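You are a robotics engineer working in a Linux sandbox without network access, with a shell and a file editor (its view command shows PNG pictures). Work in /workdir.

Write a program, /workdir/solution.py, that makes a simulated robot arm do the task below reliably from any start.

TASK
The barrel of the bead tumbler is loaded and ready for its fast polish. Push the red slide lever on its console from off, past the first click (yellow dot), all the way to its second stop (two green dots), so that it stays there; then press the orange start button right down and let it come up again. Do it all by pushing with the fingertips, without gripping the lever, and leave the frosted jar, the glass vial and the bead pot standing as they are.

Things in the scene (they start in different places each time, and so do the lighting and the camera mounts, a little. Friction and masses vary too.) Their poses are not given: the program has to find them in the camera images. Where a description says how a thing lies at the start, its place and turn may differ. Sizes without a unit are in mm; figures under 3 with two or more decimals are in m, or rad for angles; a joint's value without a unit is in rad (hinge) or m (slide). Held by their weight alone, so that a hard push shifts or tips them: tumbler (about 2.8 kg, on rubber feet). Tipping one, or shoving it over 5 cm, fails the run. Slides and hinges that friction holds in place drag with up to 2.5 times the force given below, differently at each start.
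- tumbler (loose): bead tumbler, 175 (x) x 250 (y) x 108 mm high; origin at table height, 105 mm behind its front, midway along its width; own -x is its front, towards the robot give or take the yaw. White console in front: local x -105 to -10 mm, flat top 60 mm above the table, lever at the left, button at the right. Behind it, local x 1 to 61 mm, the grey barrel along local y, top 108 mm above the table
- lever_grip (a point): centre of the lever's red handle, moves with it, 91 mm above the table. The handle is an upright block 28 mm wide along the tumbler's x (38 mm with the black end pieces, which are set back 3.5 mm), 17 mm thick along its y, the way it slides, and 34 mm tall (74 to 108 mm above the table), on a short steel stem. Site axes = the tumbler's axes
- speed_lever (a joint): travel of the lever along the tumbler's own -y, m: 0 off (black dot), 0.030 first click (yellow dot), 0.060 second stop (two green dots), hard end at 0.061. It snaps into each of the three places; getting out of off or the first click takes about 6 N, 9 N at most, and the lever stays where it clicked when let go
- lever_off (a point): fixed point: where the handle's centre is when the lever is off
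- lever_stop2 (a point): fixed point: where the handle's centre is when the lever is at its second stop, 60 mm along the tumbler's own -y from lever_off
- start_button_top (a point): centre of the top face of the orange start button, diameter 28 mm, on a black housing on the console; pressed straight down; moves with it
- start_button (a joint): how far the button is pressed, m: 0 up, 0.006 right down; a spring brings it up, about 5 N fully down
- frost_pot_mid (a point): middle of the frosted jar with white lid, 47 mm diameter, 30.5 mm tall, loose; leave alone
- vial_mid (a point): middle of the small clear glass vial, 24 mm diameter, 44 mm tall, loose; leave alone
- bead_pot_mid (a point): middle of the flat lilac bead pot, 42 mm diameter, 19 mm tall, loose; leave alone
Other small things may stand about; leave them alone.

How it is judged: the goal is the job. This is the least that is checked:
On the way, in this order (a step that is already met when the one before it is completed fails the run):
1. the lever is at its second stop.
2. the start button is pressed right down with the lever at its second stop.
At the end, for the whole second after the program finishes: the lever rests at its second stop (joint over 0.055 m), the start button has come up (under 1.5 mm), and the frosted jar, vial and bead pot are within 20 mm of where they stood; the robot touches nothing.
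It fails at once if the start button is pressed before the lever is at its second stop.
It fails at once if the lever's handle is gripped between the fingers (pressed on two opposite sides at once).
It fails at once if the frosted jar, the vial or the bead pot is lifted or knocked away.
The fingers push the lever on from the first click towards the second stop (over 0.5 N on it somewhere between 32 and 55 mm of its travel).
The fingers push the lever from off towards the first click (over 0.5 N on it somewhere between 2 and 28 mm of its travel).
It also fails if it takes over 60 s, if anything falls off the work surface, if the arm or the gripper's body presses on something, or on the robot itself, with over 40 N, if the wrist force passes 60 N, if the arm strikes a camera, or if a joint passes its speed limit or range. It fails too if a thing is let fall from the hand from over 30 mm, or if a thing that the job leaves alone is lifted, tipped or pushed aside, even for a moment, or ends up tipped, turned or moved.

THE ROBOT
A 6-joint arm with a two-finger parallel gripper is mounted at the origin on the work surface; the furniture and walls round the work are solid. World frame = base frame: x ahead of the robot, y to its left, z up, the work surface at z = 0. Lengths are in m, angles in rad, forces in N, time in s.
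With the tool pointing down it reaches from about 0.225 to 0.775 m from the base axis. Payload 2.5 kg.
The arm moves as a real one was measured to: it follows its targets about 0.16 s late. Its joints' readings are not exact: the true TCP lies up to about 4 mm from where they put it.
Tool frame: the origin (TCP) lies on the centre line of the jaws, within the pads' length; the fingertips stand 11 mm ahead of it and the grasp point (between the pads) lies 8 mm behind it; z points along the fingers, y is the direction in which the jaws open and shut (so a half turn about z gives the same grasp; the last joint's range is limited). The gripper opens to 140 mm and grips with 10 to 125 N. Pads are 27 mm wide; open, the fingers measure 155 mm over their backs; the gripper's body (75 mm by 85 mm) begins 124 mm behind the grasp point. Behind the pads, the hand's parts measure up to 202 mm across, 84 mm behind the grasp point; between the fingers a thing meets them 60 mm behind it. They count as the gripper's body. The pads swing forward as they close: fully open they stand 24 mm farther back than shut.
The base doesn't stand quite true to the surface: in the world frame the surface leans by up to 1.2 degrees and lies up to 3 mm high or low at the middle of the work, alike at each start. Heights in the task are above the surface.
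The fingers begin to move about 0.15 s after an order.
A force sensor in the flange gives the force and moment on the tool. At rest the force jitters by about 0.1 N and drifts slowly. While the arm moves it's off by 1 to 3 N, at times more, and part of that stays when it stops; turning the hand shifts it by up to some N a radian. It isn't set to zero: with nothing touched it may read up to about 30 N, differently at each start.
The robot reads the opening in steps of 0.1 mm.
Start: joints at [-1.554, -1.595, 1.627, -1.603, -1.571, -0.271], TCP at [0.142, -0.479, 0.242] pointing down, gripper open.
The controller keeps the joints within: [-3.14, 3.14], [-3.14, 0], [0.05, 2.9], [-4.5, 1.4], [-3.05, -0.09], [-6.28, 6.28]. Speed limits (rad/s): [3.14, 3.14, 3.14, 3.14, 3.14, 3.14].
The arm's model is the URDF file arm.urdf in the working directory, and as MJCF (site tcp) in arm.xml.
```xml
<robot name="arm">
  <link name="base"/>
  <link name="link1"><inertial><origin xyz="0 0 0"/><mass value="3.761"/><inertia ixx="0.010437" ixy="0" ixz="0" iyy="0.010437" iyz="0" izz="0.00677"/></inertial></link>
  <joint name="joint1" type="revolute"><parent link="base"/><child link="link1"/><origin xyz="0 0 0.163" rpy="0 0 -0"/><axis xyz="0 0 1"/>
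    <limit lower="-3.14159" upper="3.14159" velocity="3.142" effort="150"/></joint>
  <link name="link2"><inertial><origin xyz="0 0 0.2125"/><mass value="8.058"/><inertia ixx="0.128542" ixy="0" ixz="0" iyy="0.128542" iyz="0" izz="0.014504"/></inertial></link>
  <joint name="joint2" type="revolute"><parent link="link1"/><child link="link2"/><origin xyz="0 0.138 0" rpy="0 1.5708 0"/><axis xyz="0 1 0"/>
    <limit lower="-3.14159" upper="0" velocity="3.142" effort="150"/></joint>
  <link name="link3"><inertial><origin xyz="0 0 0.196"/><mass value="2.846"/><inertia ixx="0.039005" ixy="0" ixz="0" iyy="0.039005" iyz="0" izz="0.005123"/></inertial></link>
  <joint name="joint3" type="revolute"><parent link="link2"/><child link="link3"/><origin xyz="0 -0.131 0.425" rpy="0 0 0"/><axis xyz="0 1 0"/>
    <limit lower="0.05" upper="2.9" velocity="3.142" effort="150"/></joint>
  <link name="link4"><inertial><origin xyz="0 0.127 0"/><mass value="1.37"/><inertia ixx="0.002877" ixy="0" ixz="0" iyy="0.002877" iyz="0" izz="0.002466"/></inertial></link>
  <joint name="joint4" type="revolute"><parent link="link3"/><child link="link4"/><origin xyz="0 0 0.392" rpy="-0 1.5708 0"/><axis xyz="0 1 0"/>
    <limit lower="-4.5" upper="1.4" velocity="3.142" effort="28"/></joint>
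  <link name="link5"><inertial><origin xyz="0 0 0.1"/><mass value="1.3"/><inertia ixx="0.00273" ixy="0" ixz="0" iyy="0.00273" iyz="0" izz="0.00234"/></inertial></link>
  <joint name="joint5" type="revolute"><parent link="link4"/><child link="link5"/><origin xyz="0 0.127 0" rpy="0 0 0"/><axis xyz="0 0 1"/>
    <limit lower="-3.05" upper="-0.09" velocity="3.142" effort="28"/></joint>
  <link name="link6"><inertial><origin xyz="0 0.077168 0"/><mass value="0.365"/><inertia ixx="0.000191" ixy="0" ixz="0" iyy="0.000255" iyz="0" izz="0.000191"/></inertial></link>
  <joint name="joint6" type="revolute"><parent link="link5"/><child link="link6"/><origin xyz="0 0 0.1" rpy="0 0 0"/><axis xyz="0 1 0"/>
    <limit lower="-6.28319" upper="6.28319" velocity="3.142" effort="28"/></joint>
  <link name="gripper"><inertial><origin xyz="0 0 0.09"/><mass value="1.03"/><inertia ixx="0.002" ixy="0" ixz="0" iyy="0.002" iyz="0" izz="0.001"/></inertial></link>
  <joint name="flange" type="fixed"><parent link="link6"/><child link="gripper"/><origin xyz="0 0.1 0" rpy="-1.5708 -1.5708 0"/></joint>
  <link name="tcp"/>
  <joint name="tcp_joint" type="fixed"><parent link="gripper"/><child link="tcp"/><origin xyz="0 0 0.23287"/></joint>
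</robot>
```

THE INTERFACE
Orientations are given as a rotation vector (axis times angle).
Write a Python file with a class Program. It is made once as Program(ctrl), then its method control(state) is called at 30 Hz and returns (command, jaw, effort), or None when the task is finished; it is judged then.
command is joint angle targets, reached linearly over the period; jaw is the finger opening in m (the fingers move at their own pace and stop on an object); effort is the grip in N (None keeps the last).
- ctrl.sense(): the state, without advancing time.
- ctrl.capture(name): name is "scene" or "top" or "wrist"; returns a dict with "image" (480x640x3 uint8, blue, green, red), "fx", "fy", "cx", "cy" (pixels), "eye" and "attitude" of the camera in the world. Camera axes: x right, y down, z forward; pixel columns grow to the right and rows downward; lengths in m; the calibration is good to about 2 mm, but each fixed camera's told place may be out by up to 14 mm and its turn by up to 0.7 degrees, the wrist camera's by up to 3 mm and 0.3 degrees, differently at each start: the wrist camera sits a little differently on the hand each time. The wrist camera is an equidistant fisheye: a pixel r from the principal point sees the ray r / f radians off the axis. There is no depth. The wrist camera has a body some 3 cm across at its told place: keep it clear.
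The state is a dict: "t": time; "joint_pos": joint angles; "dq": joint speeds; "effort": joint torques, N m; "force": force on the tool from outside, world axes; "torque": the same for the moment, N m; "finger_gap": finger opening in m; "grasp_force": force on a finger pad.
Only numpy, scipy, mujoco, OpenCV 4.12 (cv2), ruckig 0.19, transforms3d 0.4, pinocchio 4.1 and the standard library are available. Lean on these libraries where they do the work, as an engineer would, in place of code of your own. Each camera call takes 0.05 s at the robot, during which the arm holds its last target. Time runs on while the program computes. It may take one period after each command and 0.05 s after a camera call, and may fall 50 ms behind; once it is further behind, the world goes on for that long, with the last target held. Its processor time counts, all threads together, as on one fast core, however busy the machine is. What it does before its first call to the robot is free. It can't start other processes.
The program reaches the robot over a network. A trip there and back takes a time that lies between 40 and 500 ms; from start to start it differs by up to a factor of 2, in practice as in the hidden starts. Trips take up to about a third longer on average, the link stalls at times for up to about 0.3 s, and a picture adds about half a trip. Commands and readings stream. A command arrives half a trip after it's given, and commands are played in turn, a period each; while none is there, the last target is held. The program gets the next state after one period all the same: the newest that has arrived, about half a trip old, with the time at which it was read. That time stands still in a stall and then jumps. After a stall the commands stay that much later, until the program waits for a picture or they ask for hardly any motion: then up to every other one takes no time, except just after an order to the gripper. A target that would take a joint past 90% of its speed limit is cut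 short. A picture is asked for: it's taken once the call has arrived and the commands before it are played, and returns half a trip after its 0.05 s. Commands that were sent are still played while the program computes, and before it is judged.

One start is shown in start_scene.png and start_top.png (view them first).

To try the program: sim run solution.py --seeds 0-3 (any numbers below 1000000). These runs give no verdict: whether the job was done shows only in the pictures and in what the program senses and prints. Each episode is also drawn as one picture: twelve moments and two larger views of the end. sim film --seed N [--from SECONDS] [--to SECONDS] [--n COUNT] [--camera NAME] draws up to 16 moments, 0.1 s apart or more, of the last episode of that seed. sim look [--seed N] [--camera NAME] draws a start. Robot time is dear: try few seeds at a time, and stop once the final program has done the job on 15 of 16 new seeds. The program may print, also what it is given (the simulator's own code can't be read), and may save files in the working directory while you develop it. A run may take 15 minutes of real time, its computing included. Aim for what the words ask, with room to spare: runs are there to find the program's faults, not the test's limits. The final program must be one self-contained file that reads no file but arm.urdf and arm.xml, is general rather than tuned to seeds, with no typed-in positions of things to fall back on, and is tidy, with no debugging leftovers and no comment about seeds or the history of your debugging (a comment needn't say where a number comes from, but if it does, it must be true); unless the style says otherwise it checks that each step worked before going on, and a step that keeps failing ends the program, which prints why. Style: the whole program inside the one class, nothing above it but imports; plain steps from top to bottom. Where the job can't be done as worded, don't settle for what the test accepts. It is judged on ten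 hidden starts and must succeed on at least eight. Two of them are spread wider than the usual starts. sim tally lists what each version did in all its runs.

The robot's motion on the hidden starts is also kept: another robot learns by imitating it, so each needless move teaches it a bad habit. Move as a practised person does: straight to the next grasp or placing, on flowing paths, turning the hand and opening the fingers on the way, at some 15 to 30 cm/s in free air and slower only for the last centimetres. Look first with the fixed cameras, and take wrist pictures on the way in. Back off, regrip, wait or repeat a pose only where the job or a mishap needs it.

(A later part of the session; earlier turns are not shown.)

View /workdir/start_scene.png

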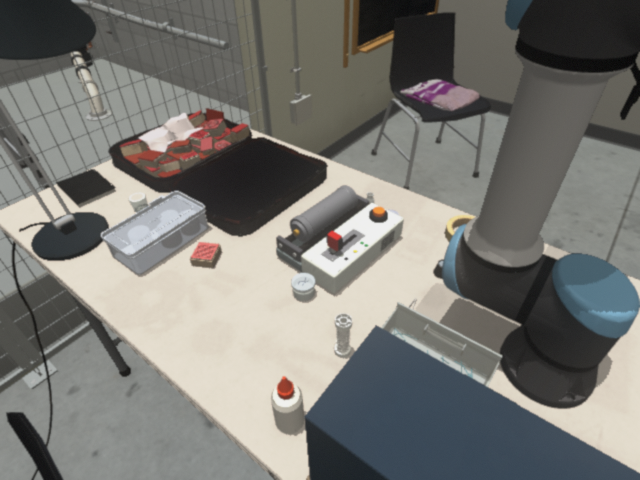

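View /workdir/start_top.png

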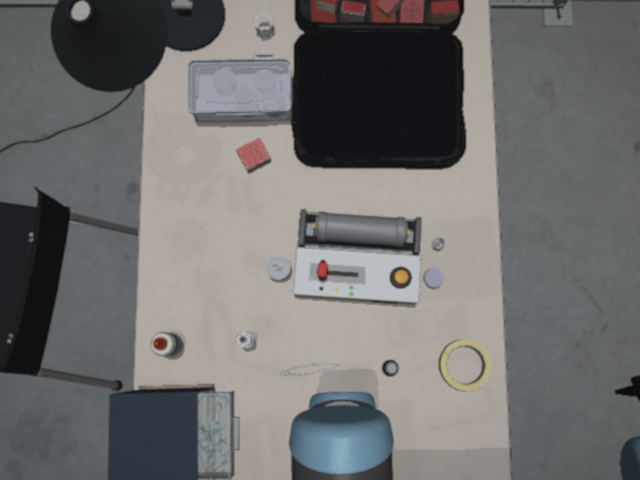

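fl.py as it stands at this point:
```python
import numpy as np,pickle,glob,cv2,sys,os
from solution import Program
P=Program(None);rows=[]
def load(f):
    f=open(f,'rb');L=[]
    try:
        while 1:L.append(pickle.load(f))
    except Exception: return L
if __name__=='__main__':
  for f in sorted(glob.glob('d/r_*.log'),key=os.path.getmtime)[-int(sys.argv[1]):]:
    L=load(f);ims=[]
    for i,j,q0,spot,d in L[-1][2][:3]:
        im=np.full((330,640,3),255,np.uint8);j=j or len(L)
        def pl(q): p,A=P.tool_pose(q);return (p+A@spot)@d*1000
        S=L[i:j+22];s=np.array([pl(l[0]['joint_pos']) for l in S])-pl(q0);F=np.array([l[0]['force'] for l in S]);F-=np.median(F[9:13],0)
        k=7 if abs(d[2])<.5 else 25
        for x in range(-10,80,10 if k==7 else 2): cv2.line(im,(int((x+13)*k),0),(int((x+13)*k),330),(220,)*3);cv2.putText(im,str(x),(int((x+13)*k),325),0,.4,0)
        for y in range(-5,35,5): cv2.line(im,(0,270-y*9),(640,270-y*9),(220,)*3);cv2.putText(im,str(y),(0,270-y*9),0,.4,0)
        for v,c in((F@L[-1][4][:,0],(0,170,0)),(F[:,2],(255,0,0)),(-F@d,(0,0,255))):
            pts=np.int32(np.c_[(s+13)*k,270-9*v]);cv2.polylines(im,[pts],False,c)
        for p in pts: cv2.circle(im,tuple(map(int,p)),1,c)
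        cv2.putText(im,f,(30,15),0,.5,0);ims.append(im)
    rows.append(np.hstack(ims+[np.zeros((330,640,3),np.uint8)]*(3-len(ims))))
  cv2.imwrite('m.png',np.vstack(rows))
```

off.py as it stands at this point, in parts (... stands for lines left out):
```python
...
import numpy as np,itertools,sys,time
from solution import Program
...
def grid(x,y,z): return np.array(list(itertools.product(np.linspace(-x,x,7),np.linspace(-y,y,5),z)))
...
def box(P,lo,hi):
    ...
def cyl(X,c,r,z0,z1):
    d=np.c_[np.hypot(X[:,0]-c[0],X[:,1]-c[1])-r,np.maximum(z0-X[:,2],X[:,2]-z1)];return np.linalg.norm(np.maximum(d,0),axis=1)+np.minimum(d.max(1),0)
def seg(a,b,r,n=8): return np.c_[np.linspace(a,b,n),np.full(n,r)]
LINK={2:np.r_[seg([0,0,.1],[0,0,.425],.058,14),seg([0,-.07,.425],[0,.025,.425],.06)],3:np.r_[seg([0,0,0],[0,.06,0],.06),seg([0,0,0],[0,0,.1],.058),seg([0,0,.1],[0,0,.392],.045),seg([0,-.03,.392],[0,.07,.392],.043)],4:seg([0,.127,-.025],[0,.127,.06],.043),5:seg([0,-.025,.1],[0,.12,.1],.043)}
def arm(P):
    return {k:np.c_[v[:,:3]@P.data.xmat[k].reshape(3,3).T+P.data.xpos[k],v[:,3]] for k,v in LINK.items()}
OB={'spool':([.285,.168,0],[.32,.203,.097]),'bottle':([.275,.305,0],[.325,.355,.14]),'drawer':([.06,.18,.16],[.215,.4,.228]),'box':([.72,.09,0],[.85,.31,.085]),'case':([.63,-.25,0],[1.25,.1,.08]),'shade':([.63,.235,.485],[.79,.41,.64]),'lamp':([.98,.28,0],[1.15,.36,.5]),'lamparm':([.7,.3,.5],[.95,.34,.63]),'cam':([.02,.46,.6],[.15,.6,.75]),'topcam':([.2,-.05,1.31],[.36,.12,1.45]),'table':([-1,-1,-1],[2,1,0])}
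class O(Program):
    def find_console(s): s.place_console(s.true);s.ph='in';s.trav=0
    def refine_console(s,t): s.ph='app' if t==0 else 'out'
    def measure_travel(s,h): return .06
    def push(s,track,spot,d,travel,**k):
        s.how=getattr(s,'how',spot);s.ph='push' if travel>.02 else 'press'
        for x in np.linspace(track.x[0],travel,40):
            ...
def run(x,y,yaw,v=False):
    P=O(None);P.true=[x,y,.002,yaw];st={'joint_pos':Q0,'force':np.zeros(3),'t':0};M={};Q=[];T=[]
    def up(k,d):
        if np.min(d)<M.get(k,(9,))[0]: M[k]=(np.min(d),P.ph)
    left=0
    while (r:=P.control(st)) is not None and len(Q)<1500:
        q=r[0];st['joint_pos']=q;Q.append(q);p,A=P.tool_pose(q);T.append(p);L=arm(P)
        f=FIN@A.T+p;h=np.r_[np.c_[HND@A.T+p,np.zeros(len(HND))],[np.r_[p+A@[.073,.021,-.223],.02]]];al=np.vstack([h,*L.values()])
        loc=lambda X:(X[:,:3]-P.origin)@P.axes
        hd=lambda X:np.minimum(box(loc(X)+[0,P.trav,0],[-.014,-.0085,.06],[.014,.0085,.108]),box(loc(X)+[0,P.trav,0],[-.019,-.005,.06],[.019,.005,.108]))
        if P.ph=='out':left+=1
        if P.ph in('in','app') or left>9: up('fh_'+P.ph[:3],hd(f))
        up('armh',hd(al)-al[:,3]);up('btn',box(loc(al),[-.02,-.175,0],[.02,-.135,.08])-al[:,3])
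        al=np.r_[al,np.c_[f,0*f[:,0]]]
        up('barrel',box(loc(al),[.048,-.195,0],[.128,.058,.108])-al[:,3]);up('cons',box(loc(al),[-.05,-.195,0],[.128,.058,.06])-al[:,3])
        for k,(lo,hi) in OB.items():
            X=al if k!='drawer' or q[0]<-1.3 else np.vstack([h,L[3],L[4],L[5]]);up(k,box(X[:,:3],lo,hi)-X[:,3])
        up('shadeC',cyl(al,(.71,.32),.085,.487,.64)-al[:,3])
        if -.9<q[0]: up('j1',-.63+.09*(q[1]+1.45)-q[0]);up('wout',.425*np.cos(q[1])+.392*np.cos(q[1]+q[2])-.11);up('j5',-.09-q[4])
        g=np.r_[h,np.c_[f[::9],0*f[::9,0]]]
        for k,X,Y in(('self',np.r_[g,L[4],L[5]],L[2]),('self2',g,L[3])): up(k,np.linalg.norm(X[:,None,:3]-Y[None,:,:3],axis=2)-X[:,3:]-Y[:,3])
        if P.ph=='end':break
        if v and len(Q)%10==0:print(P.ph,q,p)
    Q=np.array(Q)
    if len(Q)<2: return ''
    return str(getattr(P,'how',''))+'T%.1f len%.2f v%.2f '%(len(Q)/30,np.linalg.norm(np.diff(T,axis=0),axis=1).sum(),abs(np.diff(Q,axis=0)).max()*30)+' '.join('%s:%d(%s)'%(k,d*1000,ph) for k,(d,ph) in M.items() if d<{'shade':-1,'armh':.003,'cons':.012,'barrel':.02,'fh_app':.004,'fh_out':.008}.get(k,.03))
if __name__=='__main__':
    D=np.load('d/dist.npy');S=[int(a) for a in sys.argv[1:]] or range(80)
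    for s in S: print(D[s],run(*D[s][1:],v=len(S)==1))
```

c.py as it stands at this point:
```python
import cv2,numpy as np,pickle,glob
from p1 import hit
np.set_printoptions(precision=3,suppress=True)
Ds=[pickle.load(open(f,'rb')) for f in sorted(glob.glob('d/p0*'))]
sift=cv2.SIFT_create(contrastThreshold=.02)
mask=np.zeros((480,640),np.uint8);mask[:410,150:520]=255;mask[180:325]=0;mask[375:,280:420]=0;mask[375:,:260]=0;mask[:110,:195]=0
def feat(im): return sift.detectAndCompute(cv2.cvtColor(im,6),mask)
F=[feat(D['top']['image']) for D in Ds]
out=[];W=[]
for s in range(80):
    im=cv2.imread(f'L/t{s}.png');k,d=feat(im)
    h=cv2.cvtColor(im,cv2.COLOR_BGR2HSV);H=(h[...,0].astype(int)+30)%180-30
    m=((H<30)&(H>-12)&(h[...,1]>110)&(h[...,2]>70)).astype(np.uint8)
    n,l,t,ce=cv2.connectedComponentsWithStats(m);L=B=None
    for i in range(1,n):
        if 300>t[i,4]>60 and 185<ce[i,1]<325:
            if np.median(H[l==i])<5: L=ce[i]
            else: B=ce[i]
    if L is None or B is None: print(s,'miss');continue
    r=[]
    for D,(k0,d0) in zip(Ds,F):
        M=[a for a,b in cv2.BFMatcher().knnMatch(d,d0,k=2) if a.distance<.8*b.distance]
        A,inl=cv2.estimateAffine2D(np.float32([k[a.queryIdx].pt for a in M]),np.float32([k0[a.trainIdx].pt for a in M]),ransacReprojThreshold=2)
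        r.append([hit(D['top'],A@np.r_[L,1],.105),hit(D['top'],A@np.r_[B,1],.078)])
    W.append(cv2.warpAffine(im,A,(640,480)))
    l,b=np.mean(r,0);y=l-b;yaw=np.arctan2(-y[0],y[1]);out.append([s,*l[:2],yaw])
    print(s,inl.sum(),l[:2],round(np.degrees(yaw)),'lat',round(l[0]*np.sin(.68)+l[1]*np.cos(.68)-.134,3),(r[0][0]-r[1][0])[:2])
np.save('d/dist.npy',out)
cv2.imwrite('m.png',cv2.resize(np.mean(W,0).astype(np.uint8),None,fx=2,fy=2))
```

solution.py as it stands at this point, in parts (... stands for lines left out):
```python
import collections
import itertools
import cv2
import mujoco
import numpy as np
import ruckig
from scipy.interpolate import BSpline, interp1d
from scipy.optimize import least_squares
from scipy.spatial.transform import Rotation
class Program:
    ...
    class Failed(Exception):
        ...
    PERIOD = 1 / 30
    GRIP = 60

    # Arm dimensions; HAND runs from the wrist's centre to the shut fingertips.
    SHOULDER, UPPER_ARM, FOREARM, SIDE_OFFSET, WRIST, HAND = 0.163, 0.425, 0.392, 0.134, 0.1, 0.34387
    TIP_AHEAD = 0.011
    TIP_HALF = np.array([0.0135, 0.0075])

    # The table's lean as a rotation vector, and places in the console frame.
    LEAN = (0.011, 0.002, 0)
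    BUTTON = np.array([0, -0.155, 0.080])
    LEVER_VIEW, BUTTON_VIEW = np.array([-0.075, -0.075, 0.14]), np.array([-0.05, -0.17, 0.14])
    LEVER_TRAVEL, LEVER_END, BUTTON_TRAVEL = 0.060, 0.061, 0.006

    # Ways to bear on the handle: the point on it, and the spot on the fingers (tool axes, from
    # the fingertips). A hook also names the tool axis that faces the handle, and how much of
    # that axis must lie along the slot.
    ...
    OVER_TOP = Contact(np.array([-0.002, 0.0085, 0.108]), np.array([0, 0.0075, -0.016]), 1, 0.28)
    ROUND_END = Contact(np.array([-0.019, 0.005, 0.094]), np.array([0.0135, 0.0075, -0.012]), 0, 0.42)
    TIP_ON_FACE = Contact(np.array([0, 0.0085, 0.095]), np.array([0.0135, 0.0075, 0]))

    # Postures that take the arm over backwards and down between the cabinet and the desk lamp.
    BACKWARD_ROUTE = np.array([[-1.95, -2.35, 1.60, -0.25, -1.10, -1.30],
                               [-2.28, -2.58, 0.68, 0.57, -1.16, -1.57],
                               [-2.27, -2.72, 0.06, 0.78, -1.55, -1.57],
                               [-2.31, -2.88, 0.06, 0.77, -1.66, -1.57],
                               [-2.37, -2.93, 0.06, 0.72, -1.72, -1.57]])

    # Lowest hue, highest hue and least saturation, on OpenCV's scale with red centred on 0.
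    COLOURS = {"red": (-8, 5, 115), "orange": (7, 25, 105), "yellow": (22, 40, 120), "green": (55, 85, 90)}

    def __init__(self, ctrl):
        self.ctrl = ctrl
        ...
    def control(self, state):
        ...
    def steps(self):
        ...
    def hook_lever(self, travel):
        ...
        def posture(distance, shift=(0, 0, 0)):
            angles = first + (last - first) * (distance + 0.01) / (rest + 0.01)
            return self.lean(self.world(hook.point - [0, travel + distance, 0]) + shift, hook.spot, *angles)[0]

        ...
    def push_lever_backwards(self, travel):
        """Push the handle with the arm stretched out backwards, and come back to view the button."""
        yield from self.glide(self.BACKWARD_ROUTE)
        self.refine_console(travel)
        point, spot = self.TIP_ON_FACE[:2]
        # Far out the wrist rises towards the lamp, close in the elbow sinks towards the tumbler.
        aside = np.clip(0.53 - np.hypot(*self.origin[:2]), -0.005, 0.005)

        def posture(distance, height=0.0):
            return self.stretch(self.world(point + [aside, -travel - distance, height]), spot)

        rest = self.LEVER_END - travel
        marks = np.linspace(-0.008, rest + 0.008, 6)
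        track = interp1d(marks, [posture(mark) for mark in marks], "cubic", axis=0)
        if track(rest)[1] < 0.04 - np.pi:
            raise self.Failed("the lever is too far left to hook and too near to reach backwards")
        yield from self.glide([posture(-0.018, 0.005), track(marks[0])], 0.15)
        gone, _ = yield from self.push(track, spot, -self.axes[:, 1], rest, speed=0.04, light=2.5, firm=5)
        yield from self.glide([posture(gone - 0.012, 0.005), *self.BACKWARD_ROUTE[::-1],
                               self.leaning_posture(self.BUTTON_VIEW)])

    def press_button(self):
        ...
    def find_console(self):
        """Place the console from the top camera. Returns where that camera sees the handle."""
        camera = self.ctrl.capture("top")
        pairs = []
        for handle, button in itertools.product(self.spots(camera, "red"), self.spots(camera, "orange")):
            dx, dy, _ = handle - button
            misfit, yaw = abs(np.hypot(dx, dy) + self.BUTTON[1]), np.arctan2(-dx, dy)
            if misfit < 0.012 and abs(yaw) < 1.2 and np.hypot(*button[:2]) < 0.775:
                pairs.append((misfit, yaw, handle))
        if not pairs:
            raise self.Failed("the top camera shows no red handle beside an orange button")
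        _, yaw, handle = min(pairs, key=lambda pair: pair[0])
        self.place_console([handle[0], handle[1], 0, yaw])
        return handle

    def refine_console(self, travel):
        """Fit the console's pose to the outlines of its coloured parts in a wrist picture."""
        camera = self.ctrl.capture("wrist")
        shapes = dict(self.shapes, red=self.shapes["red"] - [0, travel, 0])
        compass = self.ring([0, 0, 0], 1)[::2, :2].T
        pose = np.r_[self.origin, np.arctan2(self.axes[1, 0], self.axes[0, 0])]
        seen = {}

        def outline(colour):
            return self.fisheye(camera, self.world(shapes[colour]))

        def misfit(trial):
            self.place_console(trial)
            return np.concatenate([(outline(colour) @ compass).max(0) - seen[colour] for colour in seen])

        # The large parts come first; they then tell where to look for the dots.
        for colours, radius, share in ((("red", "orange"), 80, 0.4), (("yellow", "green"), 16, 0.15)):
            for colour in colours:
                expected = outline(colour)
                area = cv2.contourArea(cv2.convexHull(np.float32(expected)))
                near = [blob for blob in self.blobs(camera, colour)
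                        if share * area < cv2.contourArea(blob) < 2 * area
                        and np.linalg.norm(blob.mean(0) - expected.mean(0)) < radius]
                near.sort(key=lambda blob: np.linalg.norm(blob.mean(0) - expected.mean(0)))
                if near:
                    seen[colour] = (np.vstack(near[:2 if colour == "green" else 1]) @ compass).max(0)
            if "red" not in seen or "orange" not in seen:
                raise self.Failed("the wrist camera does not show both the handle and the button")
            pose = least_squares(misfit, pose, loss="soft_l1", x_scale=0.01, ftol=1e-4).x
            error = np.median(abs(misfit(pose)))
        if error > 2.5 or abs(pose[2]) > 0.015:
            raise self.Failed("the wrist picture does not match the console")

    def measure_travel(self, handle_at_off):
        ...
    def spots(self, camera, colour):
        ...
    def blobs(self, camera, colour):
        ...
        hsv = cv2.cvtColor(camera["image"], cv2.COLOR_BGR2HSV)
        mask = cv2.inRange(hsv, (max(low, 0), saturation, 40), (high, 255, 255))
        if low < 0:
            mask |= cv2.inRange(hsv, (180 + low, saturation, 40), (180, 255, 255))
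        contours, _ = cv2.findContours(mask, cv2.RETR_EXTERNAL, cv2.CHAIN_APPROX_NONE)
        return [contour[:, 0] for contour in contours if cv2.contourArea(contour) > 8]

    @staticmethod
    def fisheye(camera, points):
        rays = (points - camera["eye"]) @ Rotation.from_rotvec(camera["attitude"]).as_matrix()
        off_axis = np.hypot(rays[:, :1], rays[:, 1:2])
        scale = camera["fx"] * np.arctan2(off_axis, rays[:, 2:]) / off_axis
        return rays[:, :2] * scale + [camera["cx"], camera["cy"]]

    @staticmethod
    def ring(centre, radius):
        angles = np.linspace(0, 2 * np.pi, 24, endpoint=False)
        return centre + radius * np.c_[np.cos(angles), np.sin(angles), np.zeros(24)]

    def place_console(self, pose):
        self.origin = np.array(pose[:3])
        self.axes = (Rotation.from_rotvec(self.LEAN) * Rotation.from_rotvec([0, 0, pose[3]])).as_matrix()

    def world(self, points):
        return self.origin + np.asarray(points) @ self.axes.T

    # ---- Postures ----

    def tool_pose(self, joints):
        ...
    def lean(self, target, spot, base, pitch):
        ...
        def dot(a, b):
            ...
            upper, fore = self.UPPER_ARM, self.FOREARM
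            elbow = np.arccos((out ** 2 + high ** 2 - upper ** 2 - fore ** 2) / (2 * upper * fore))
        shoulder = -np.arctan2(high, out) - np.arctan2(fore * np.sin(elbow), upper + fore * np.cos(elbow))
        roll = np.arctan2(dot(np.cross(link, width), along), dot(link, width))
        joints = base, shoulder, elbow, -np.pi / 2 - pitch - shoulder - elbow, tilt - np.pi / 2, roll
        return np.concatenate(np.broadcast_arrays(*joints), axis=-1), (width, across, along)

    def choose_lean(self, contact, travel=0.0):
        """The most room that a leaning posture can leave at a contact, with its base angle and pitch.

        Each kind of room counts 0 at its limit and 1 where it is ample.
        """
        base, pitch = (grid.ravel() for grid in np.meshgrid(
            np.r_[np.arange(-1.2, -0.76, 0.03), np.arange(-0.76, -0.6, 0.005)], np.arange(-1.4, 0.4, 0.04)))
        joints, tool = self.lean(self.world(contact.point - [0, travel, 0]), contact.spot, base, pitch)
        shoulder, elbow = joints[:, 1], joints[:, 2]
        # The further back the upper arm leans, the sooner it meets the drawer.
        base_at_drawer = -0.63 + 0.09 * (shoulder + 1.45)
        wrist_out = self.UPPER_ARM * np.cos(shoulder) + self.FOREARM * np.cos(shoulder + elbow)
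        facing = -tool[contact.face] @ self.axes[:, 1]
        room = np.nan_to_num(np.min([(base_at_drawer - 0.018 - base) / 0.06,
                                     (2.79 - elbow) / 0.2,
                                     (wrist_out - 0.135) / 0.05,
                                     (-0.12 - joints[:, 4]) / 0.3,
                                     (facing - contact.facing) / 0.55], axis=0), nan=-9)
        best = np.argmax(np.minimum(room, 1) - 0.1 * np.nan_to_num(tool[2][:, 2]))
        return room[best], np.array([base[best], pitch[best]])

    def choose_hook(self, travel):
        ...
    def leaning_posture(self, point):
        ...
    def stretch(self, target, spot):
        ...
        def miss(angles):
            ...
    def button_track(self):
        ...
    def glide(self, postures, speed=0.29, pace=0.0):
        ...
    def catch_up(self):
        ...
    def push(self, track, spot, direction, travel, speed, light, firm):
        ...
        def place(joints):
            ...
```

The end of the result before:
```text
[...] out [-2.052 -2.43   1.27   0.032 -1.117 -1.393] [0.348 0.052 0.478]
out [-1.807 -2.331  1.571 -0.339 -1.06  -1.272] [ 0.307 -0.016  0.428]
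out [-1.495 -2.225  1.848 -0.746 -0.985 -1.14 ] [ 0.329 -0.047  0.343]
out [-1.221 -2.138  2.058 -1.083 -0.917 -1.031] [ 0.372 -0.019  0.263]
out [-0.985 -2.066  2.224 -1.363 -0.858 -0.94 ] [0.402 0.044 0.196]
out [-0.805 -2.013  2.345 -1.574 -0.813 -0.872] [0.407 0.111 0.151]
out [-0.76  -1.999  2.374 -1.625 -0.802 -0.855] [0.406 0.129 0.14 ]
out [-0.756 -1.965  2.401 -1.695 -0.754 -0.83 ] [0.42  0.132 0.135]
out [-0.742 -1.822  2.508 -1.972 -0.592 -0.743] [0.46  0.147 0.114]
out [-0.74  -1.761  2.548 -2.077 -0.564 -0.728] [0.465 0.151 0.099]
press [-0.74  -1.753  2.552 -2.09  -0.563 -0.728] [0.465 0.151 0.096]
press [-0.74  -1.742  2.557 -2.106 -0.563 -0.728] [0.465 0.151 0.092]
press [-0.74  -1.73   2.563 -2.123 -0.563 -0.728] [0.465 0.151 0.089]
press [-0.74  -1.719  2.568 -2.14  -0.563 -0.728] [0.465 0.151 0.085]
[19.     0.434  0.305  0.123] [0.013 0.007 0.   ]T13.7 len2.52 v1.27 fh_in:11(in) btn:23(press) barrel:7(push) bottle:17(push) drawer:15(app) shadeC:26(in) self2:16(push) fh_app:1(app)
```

```bash
cd /workdir; python3 - <<'E'
s=open('solution.py').read()
def rep(a,b):
    global s
    assert a in s,a;s=s.replace(a,b)
rep('''            angles = first + (last - first) * (distance + 0.01) / (rest + 0.01)
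            return self.lean(self.world(hook.point - [0, travel + distance, 0]) + shift, hook.spot, *angles)[0]
''','''            target = self.world(hook.point - [0, travel + distance, 0]) + shift
            base, pitch = first + (last - first) * (distance + 0.01) / (rest + 0.01)
            shortfall = max(0, -self.drawer_room(self.lean(target, hook.spot, base, pitch)[0]))
            return self.lean(target, hook.spot, base - 1.5 * shortfall, pitch)[0]
''')
rep('''        # The further back the upper arm leans, the sooner it meets the drawer.
        base_at_drawer = -0.63 + 0.09 * (shoulder + 1.45)
''','')
rep("(base_at_drawer - 0.018 - base) / 0.06","self.drawer_room(joints) / 0.06")
rep('''    def choose_lean(''','''    @staticmethod
    def drawer_room(joints):
        """How much further joint 1 may turn left. An upper arm that leans back meets the drawer sooner."""
        touching, margin = -0.63 + 0.09 * (joints[..., 1] + 1.45), 0.02
        return touching - margin - joints[..., 0]

    def choose_lean(''')
rep("[-2.37, -2.93, 0.06, 0.72, -1.72, -1.57]","[-2.34, -2.92, 0.06, 0.73, -1.72, -1.57]")
rep("                               [-2.31, -2.88, 0.06, 0.77, -1.66, -1.57],\n","                               [-2.30, -2.86, 0.06, 0.77, -1.66, -1.57],\n")
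open('solution.py','w').write(s)
E
export OMP_NUM_THREADS=1; python3 off.py 2 7 49 15 19 32 40; cat solution.py devtail.py > dev.py; sim run dev.py --seeds 2,8,13,22; python3 fl.py 4
```

View /workdir/m.png

```text
[ 2.     0.495  0.165 -0.019] [ 0.     0.007 -0.016]T9.2 len1.10 v0.91 self:28(app) wout:19(app) fh_app:3(app)
[7.    0.458 0.201 0.122] [ 0.     0.007 -0.016]T8.8 len1.10 v0.91 btn:28(press) self:18(push) j1:23(push) wout:26(app) fh_app:3(app)
[49.     0.441  0.217  0.281] [ 0.     0.007 -0.016]T8.7 len1.10 v0.91 btn:27(press) self:21(app) j1:25(app) wout:28(app) fh_app:2(app)
[15.     0.44   0.302 -0.156] [0.013 0.007 0.   ]T13.5 len2.49 v1.24 fh_in:15(in) btn:28(press) barrel:7(push) bottle:1(push) drawer:19(app) self2:15(push)
[19.     0.434  0.305  0.123] [0.013 0.007 0.   ]T13.6 len2.51 v1.27 fh_in:14(in) btn:23(press) barrel:7(push) bottle:17(push) drawer:15(app) self2:16(push)
[32.     0.499  0.247 -0.35 ] [0.013 0.007 0.   ]T14.2 len2.60 v1.26 drawer:21(out) shadeC:4(app) self2:17(push)
[40.     0.517  0.157 -0.437] [0.013 0.007 0.   ]T17.4 len3.31 v1.27 barrel:12(push) drawer:21(out) shadeC:8(app) self2:15(out)
seed 2: ran (15.79 s)
  peaks (forces smoothed over 0.04 s; joint_speed as a share of its limit): {'wrist_N': 14.69, 'joint_speed': 0.29}
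  printed:
    key 508_160
    origin [ 4.942e-01  1.608e-01 -2.000e-04] yaw -0.017
    push (np.float64(0.062352653664647005), True) t 5.4417 8.875
    travel 0.0615
    push (np.float64(0.00551937004652563), True) t 10.3167 12.6917
    Done: the lever is at its second stop and start has been pressed.
seed 8: ran (17.29 s)
  peaks (forces smoothed over 0.04 s; joint_speed as a share of its limit): {'wrist_N': 15.51, 'joint_speed': 0.29}
  printed:
    key 418_234
    origin [0.4149 0.2441 0.0033] yaw 0.229
    push (np.float64(0.06598515465120441), True) t 5.2917 9.3583
    travel 0.0612
    push (np.float64(0.007829100237774613), True) t 11.0167 14.0667
    Done: the lever is at its second stop and start has been pressed.
seed 13: ran (20.61 s)
  peaks (forces smoothed over 0.04 s; joint_speed as a share of its limit): {'wrist_N': 14.58, 'joint_speed': 0.4}
  printed:
    key 489_269
    origin [0.4727 0.258  0.0073] yaw -0.077
    push (np.float64(0.06180630543392086), True) t 6.05 8.9833
    travel 0.0621
    origin [0.4746 0.2616 0.    ] yaw -0.082
    push (np.float64(0.004214305591825256), True) t 15.375 17.4333
    Done: the lever is at its second stop and start has been pressed.
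seed 22: ran (13.97 s)
  peaks (forces smoothed over 0.04 s; joint_speed as a share of its limit): {'wrist_N': 17.25, 'joint_speed': 0.19}
  printed:
    key 465_-29
    origin [ 0.4689 -0.0207 -0.0033] yaw -0.398
    push (np.float64(0.06252676416682662), True) t 4.1417 7.4167
    travel 0.0608
    push (np.float64(0.002294552317089885), True) t 8.8167 10.9
    Done: the lever is at its second stop and start has been pressed.
seed 2 drawn, picture: /workdir/pics/film_17_2.png
seed 8 drawn, picture: /workdir/pics/film_17_8.png
seed 13 drawn, picture: /workdir/pics/film_17_13.png
seed 22 drawn, picture: /workdir/pics/film_17_22.png
4 run
```

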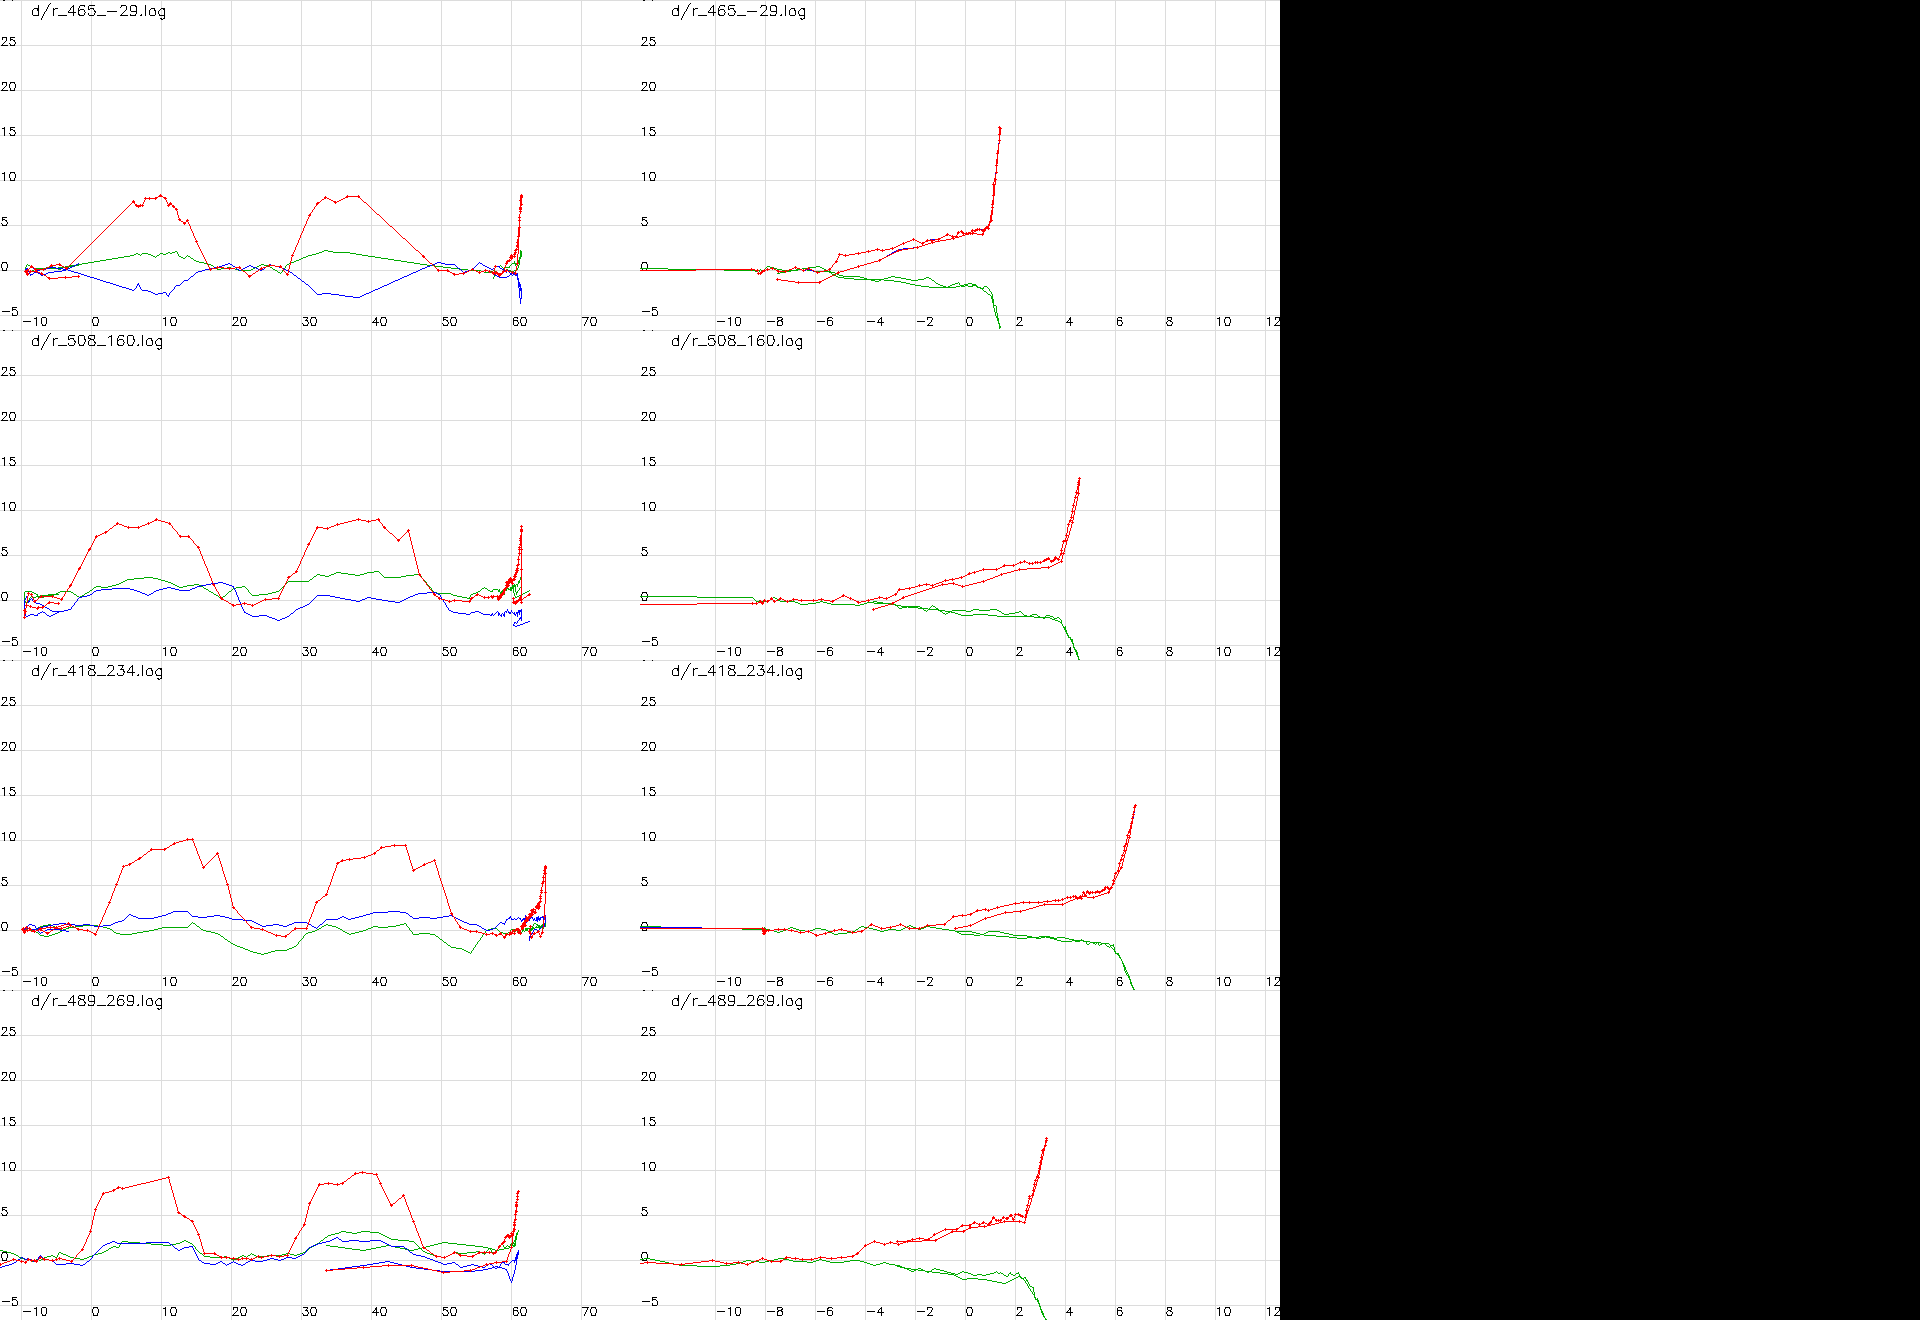

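View /workdir/pics/film_17_13.png

View /workdir/pics/film_17_8.png

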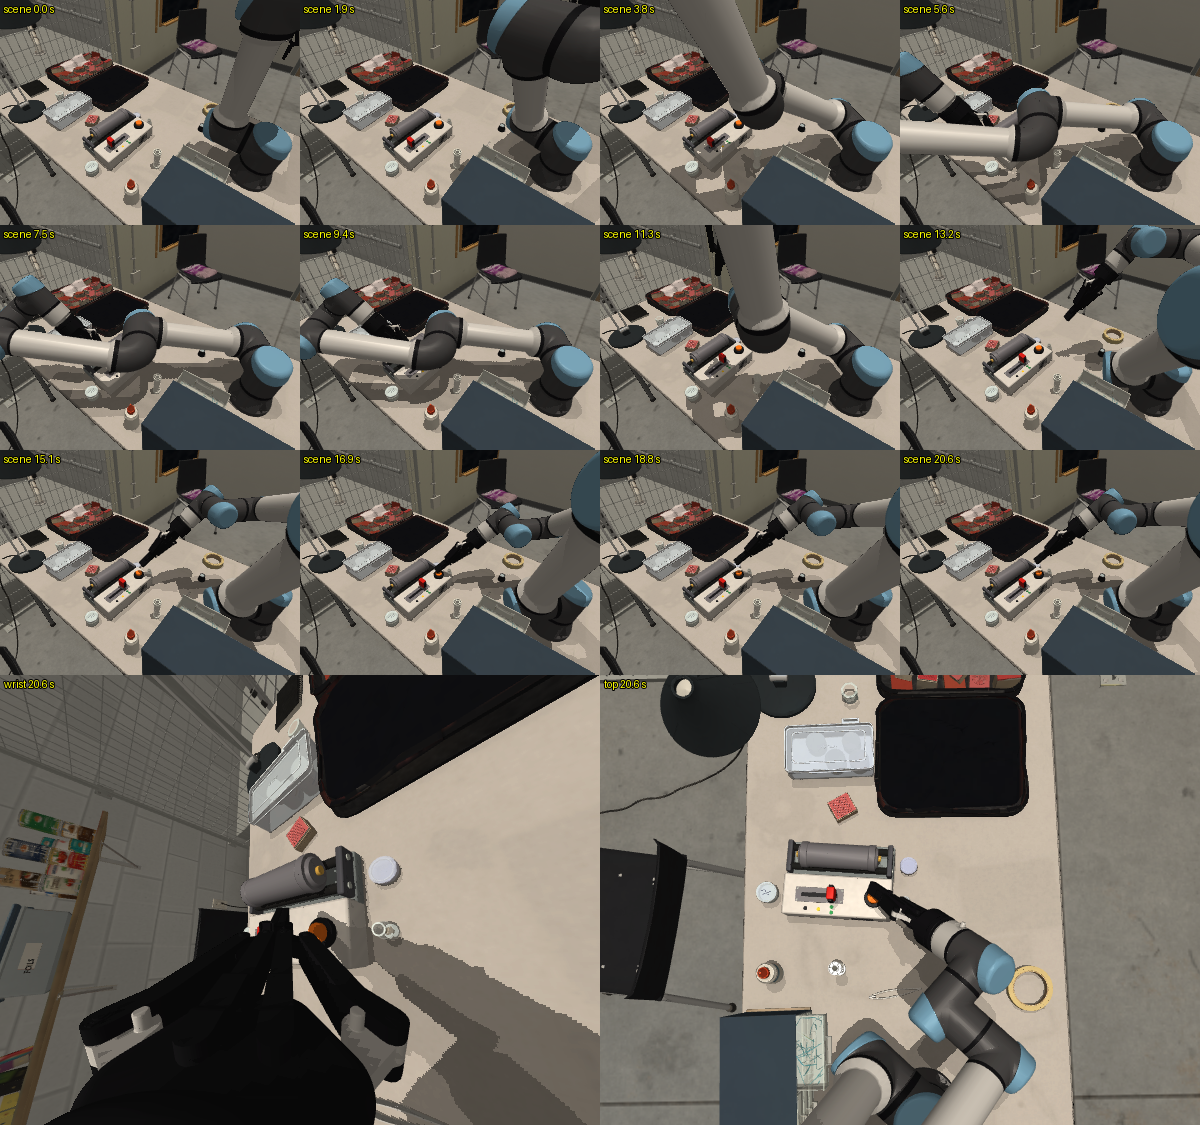

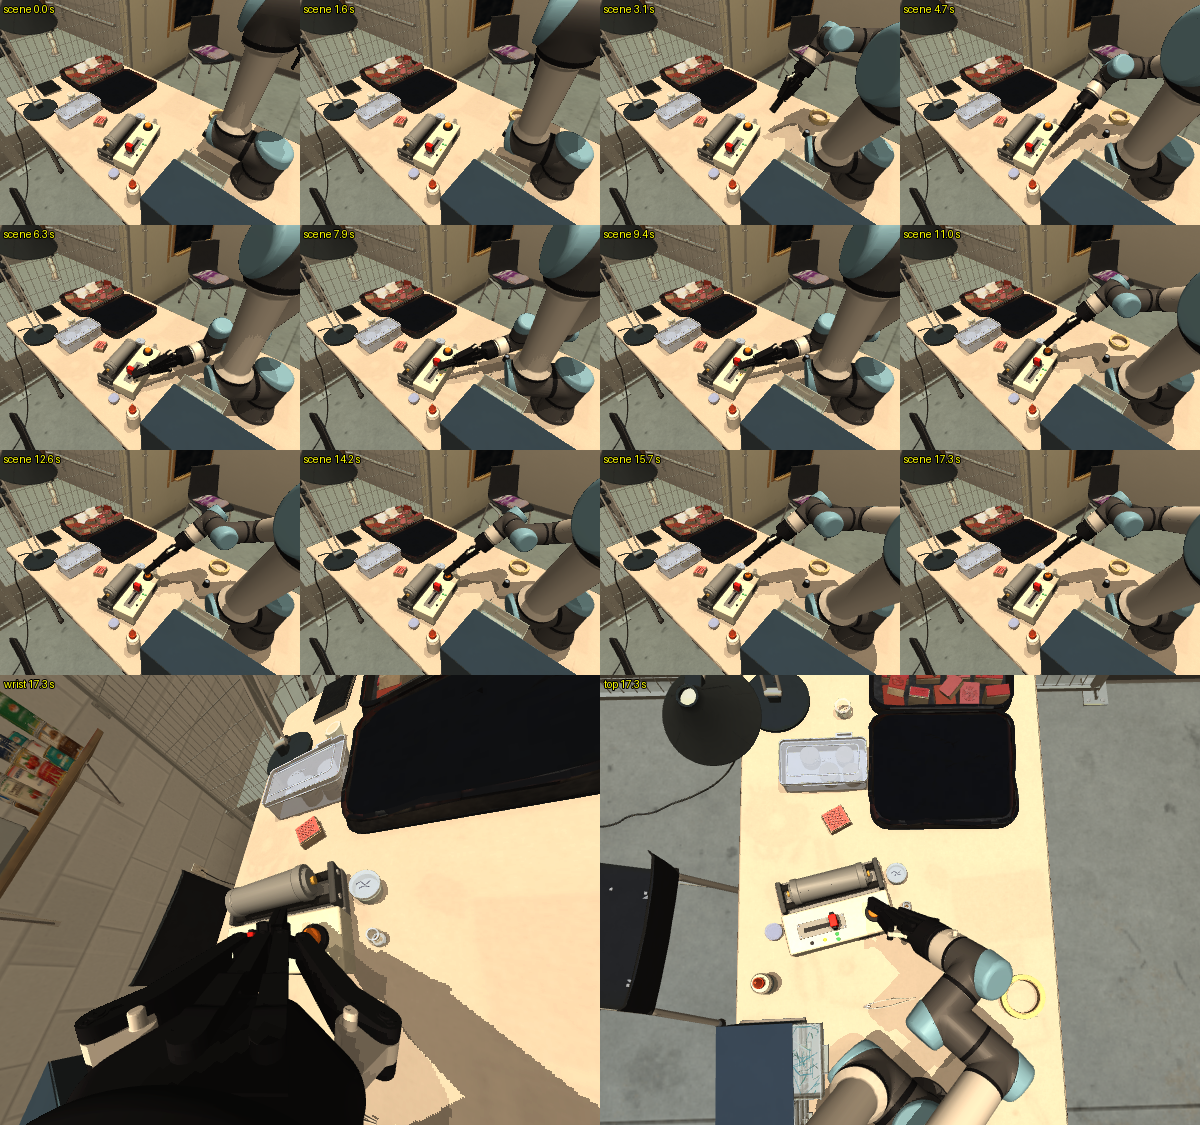

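```bash
cd /workdir; python3 - <<'E'
s=open('solution.py').read()
def rep(a,b):
    global s
    assert a in s,a;s=s.replace(a,b)
rep('''    # The table's lean as a rotation vector, and places in the console frame.
    LEAN = (0.011, 0.002, 0)
''','''    # The table's height at y = 0 and its lean about x, as measured by wrist camera and by touch.
    TABLE_HEIGHT, TABLE_LEAN = 0.0015, 0.01

    # Places in the console frame, and the travel of its controls.
''')
rep('''    def place_console(self, pose):
        self.origin = np.array(pose[:3])
        self.axes = (Rotation.from_rotvec(self.LEAN) * Rotation.from_rotvec([0, 0, pose[3]])).as_matrix()
''','''    def place_console(self, x, y, yaw):
        self.origin = np.array([x, y, self.TABLE_HEIGHT + self.TABLE_LEAN * y])
        self.axes = Rotation.from_euler("zx", [yaw, self.TABLE_LEAN]).as_matrix()
''')
rep("self.place_console([handle[0], handle[1], 0, yaw])","self.place_console(handle[0], handle[1], yaw)")
rep("np.r_[self.origin, np","np.r_[self.origin[:2], np")
rep("self.place_console(trial)","self.place_console(*trial)")
rep("error > 2.5 or abs(pose[2]) > 0.015","error > 3")
rep('''            raise self.Failed("the lever is too far left to hook and too near to reach backwards")
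''','''            if self.choose_hook(travel) is None:
                raise self.Failed("the lever is too far left to hook and too near to reach backwards")
            yield from self.glide(way_back[1:])
            return
''')
rep('''        rest = self.LEVER_END - travel
        marks = np.linspace(-0.008, rest''','''        way_back = [*self.BACKWARD_ROUTE[::-1], self.leaning_posture(self.BUTTON_VIEW)]
        rest = self.LEVER_END - travel
        marks = np.linspace(-0.008, rest''')
rep('''0.005), *self.BACKWARD_ROUTE[::-1],
                               self.leaning_posture(self.BUTTON_VIEW)])''',"0.005), *way_back])")
rep('''and come back to view the button."""''','''and come back to view the button.

        If the elbow would come too low and a hook reaches after all, the lever is left for the hook.
        """''')
open('solution.py','w').write(s)
E
sed -i 's/s.place_console(s.true)/s.place_console(*s.true)/; s/P.true=\[x,y,.002,yaw\]/P.true=[x,y,yaw]/' off.py
cat > cov.py <<'E'
from off import *
import pickle,glob,cv2,collections
D=np.load('d/dist.npy');D0=pickle.load(open(sorted(glob.glob('d/p0*'))[1],'rb'))
class C:
    def capture(s,n): return dict(D0['top'],image=s.im)
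c=C();P=Program(c);E=[]
for s in range(80):
    c.im=cv2.imread(f'L/t{s}.png');h=P.find_console();cam=c.capture(0)
    m=sorted(abs(np.hypot(*(a-b)[:2])-.155) for a in P.spots(cam,'red') for b in P.spots(cam,'orange'))+[9]
    ar=[min((np.linalg.norm(b.mean(0)-[300,262]) if 195<b.mean(0)[1]<325 and cv2.contourArea(b)>40 else 999,cv2.contourArea(b)) for b in P.blobs(cam,k))[1]*3.7 for k in('red','orange')]
    E.append([*(h[:2]-D[s,1:3]),np.arctan2(P.axes[1,0],P.axes[0,0])-D[s,3],*m[:2],*ar])
print(np.min(E,0),np.max(E,0))
cx=D[:,1]+.057*np.cos(D[:,3])+.07*np.sin(D[:,3]);cy=D[:,2]+.057*np.sin(D[:,3])-.07*np.cos(D[:,3]);az=np.arctan2(cy,cx)
for v in(np.hypot(cx,cy),az,D[:,3]-az,D[:,3]):print(np.percentile(v,[0,5,25,50,75,95,100]))
rng=np.random.default_rng(0)
for w in(1,1.3):
  N=collections.Counter()
  for i in range(500):
    k=rng.integers(80);v=np.array([np.hypot(cx,cy),az,D[:,3]]);m=v.mean(1);r,a,yaw=m+w*(v[:,k]-m)+rng.normal(size=3)*[.007,.03,.06]
    x=r*np.cos(a)-.057*np.cos(yaw)-.07*np.sin(yaw);y=r*np.sin(a)-.057*np.sin(yaw)+.07*np.cos(yaw)
    if y>.32: continue
    P.place_console(x,y,yaw)
    try:
        if P.choose_hook(.01): P.leaning_posture(P.LEVER_VIEW)
        h=P.choose_hook(0);P.button_track()
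        if h: k='top' if h[0] is P.OVER_TOP else 'end'
        else:
            P.leaning_posture(P.BUTTON_VIEW)
            el=P.stretch(P.world(P.TIP_ON_FACE.point+[np.clip(.53-np.hypot(x,y),-.005,.005),-.061,0]),P.TIP_ON_FACE.spot)[1]+np.pi;P.stretch(P.world(P.TIP_ON_FACE.point+[np.clip(.53-np.hypot(x,y),-.005,.005),-.069,0]),P.TIP_ON_FACE.spot);k='back' if el>.04 else 'gap%.2f'%el
    except P.Failed as e: k=str(e)
    N[k]+=1
    if k not in('top','end','back'):print(k,np.array([x,y,yaw]))
  print(w,N)
I=[]
for f in sorted(glob.glob('d/r_*.pics')): I+=[p[1]['image'] for p in pickle.load(open(f,'rb')) if p[0]=='wrist']
I+=[I[0]*0]*(-len(I)%3);cv2.imwrite('m.png',np.vstack([np.hstack(I[r:r+3]) for r in range(0,len(I),3)]))
E
OMP_NUM_THREADS=1 python3 cov.py
```

View /workdir/m.png

```text
[ -0.008  -0.016  -0.041   0.      0.071 320.05  432.9  ] [  0.037   0.031   0.033   0.003   0.407 506.9   706.7  ]
[0.475 0.486 0.502 0.522 0.536 0.553 0.559]
[-0.21  -0.147 -0.01   0.131  0.234  0.403  0.467]
[-0.723 -0.563 -0.251 -0.123  0.011  0.222  0.423]
[-0.437 -0.352 -0.182  0.001  0.145  0.355  0.616]
gap0.03 [ 0.442  0.271 -0.266]
gap-0.03 [ 0.441  0.235 -0.158]
1 Counter({'top': 431, 'back': 44, 'end': 20, 'gap0.03': 1, 'gap-0.03': 1})
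gap0.04 [ 0.43   0.279 -0.099]
the lever is out of the stretched arm's reach [ 0.41   0.277 -0.11 ]
gap-0.03 [ 0.424  0.264 -0.075]
1.3 Counter({'top': 400, 'back': 38, 'end': 28, 'gap0.04': 1, "the lever is out of the stretched arm's reach": 1, 'gap-0.03': 1})
```

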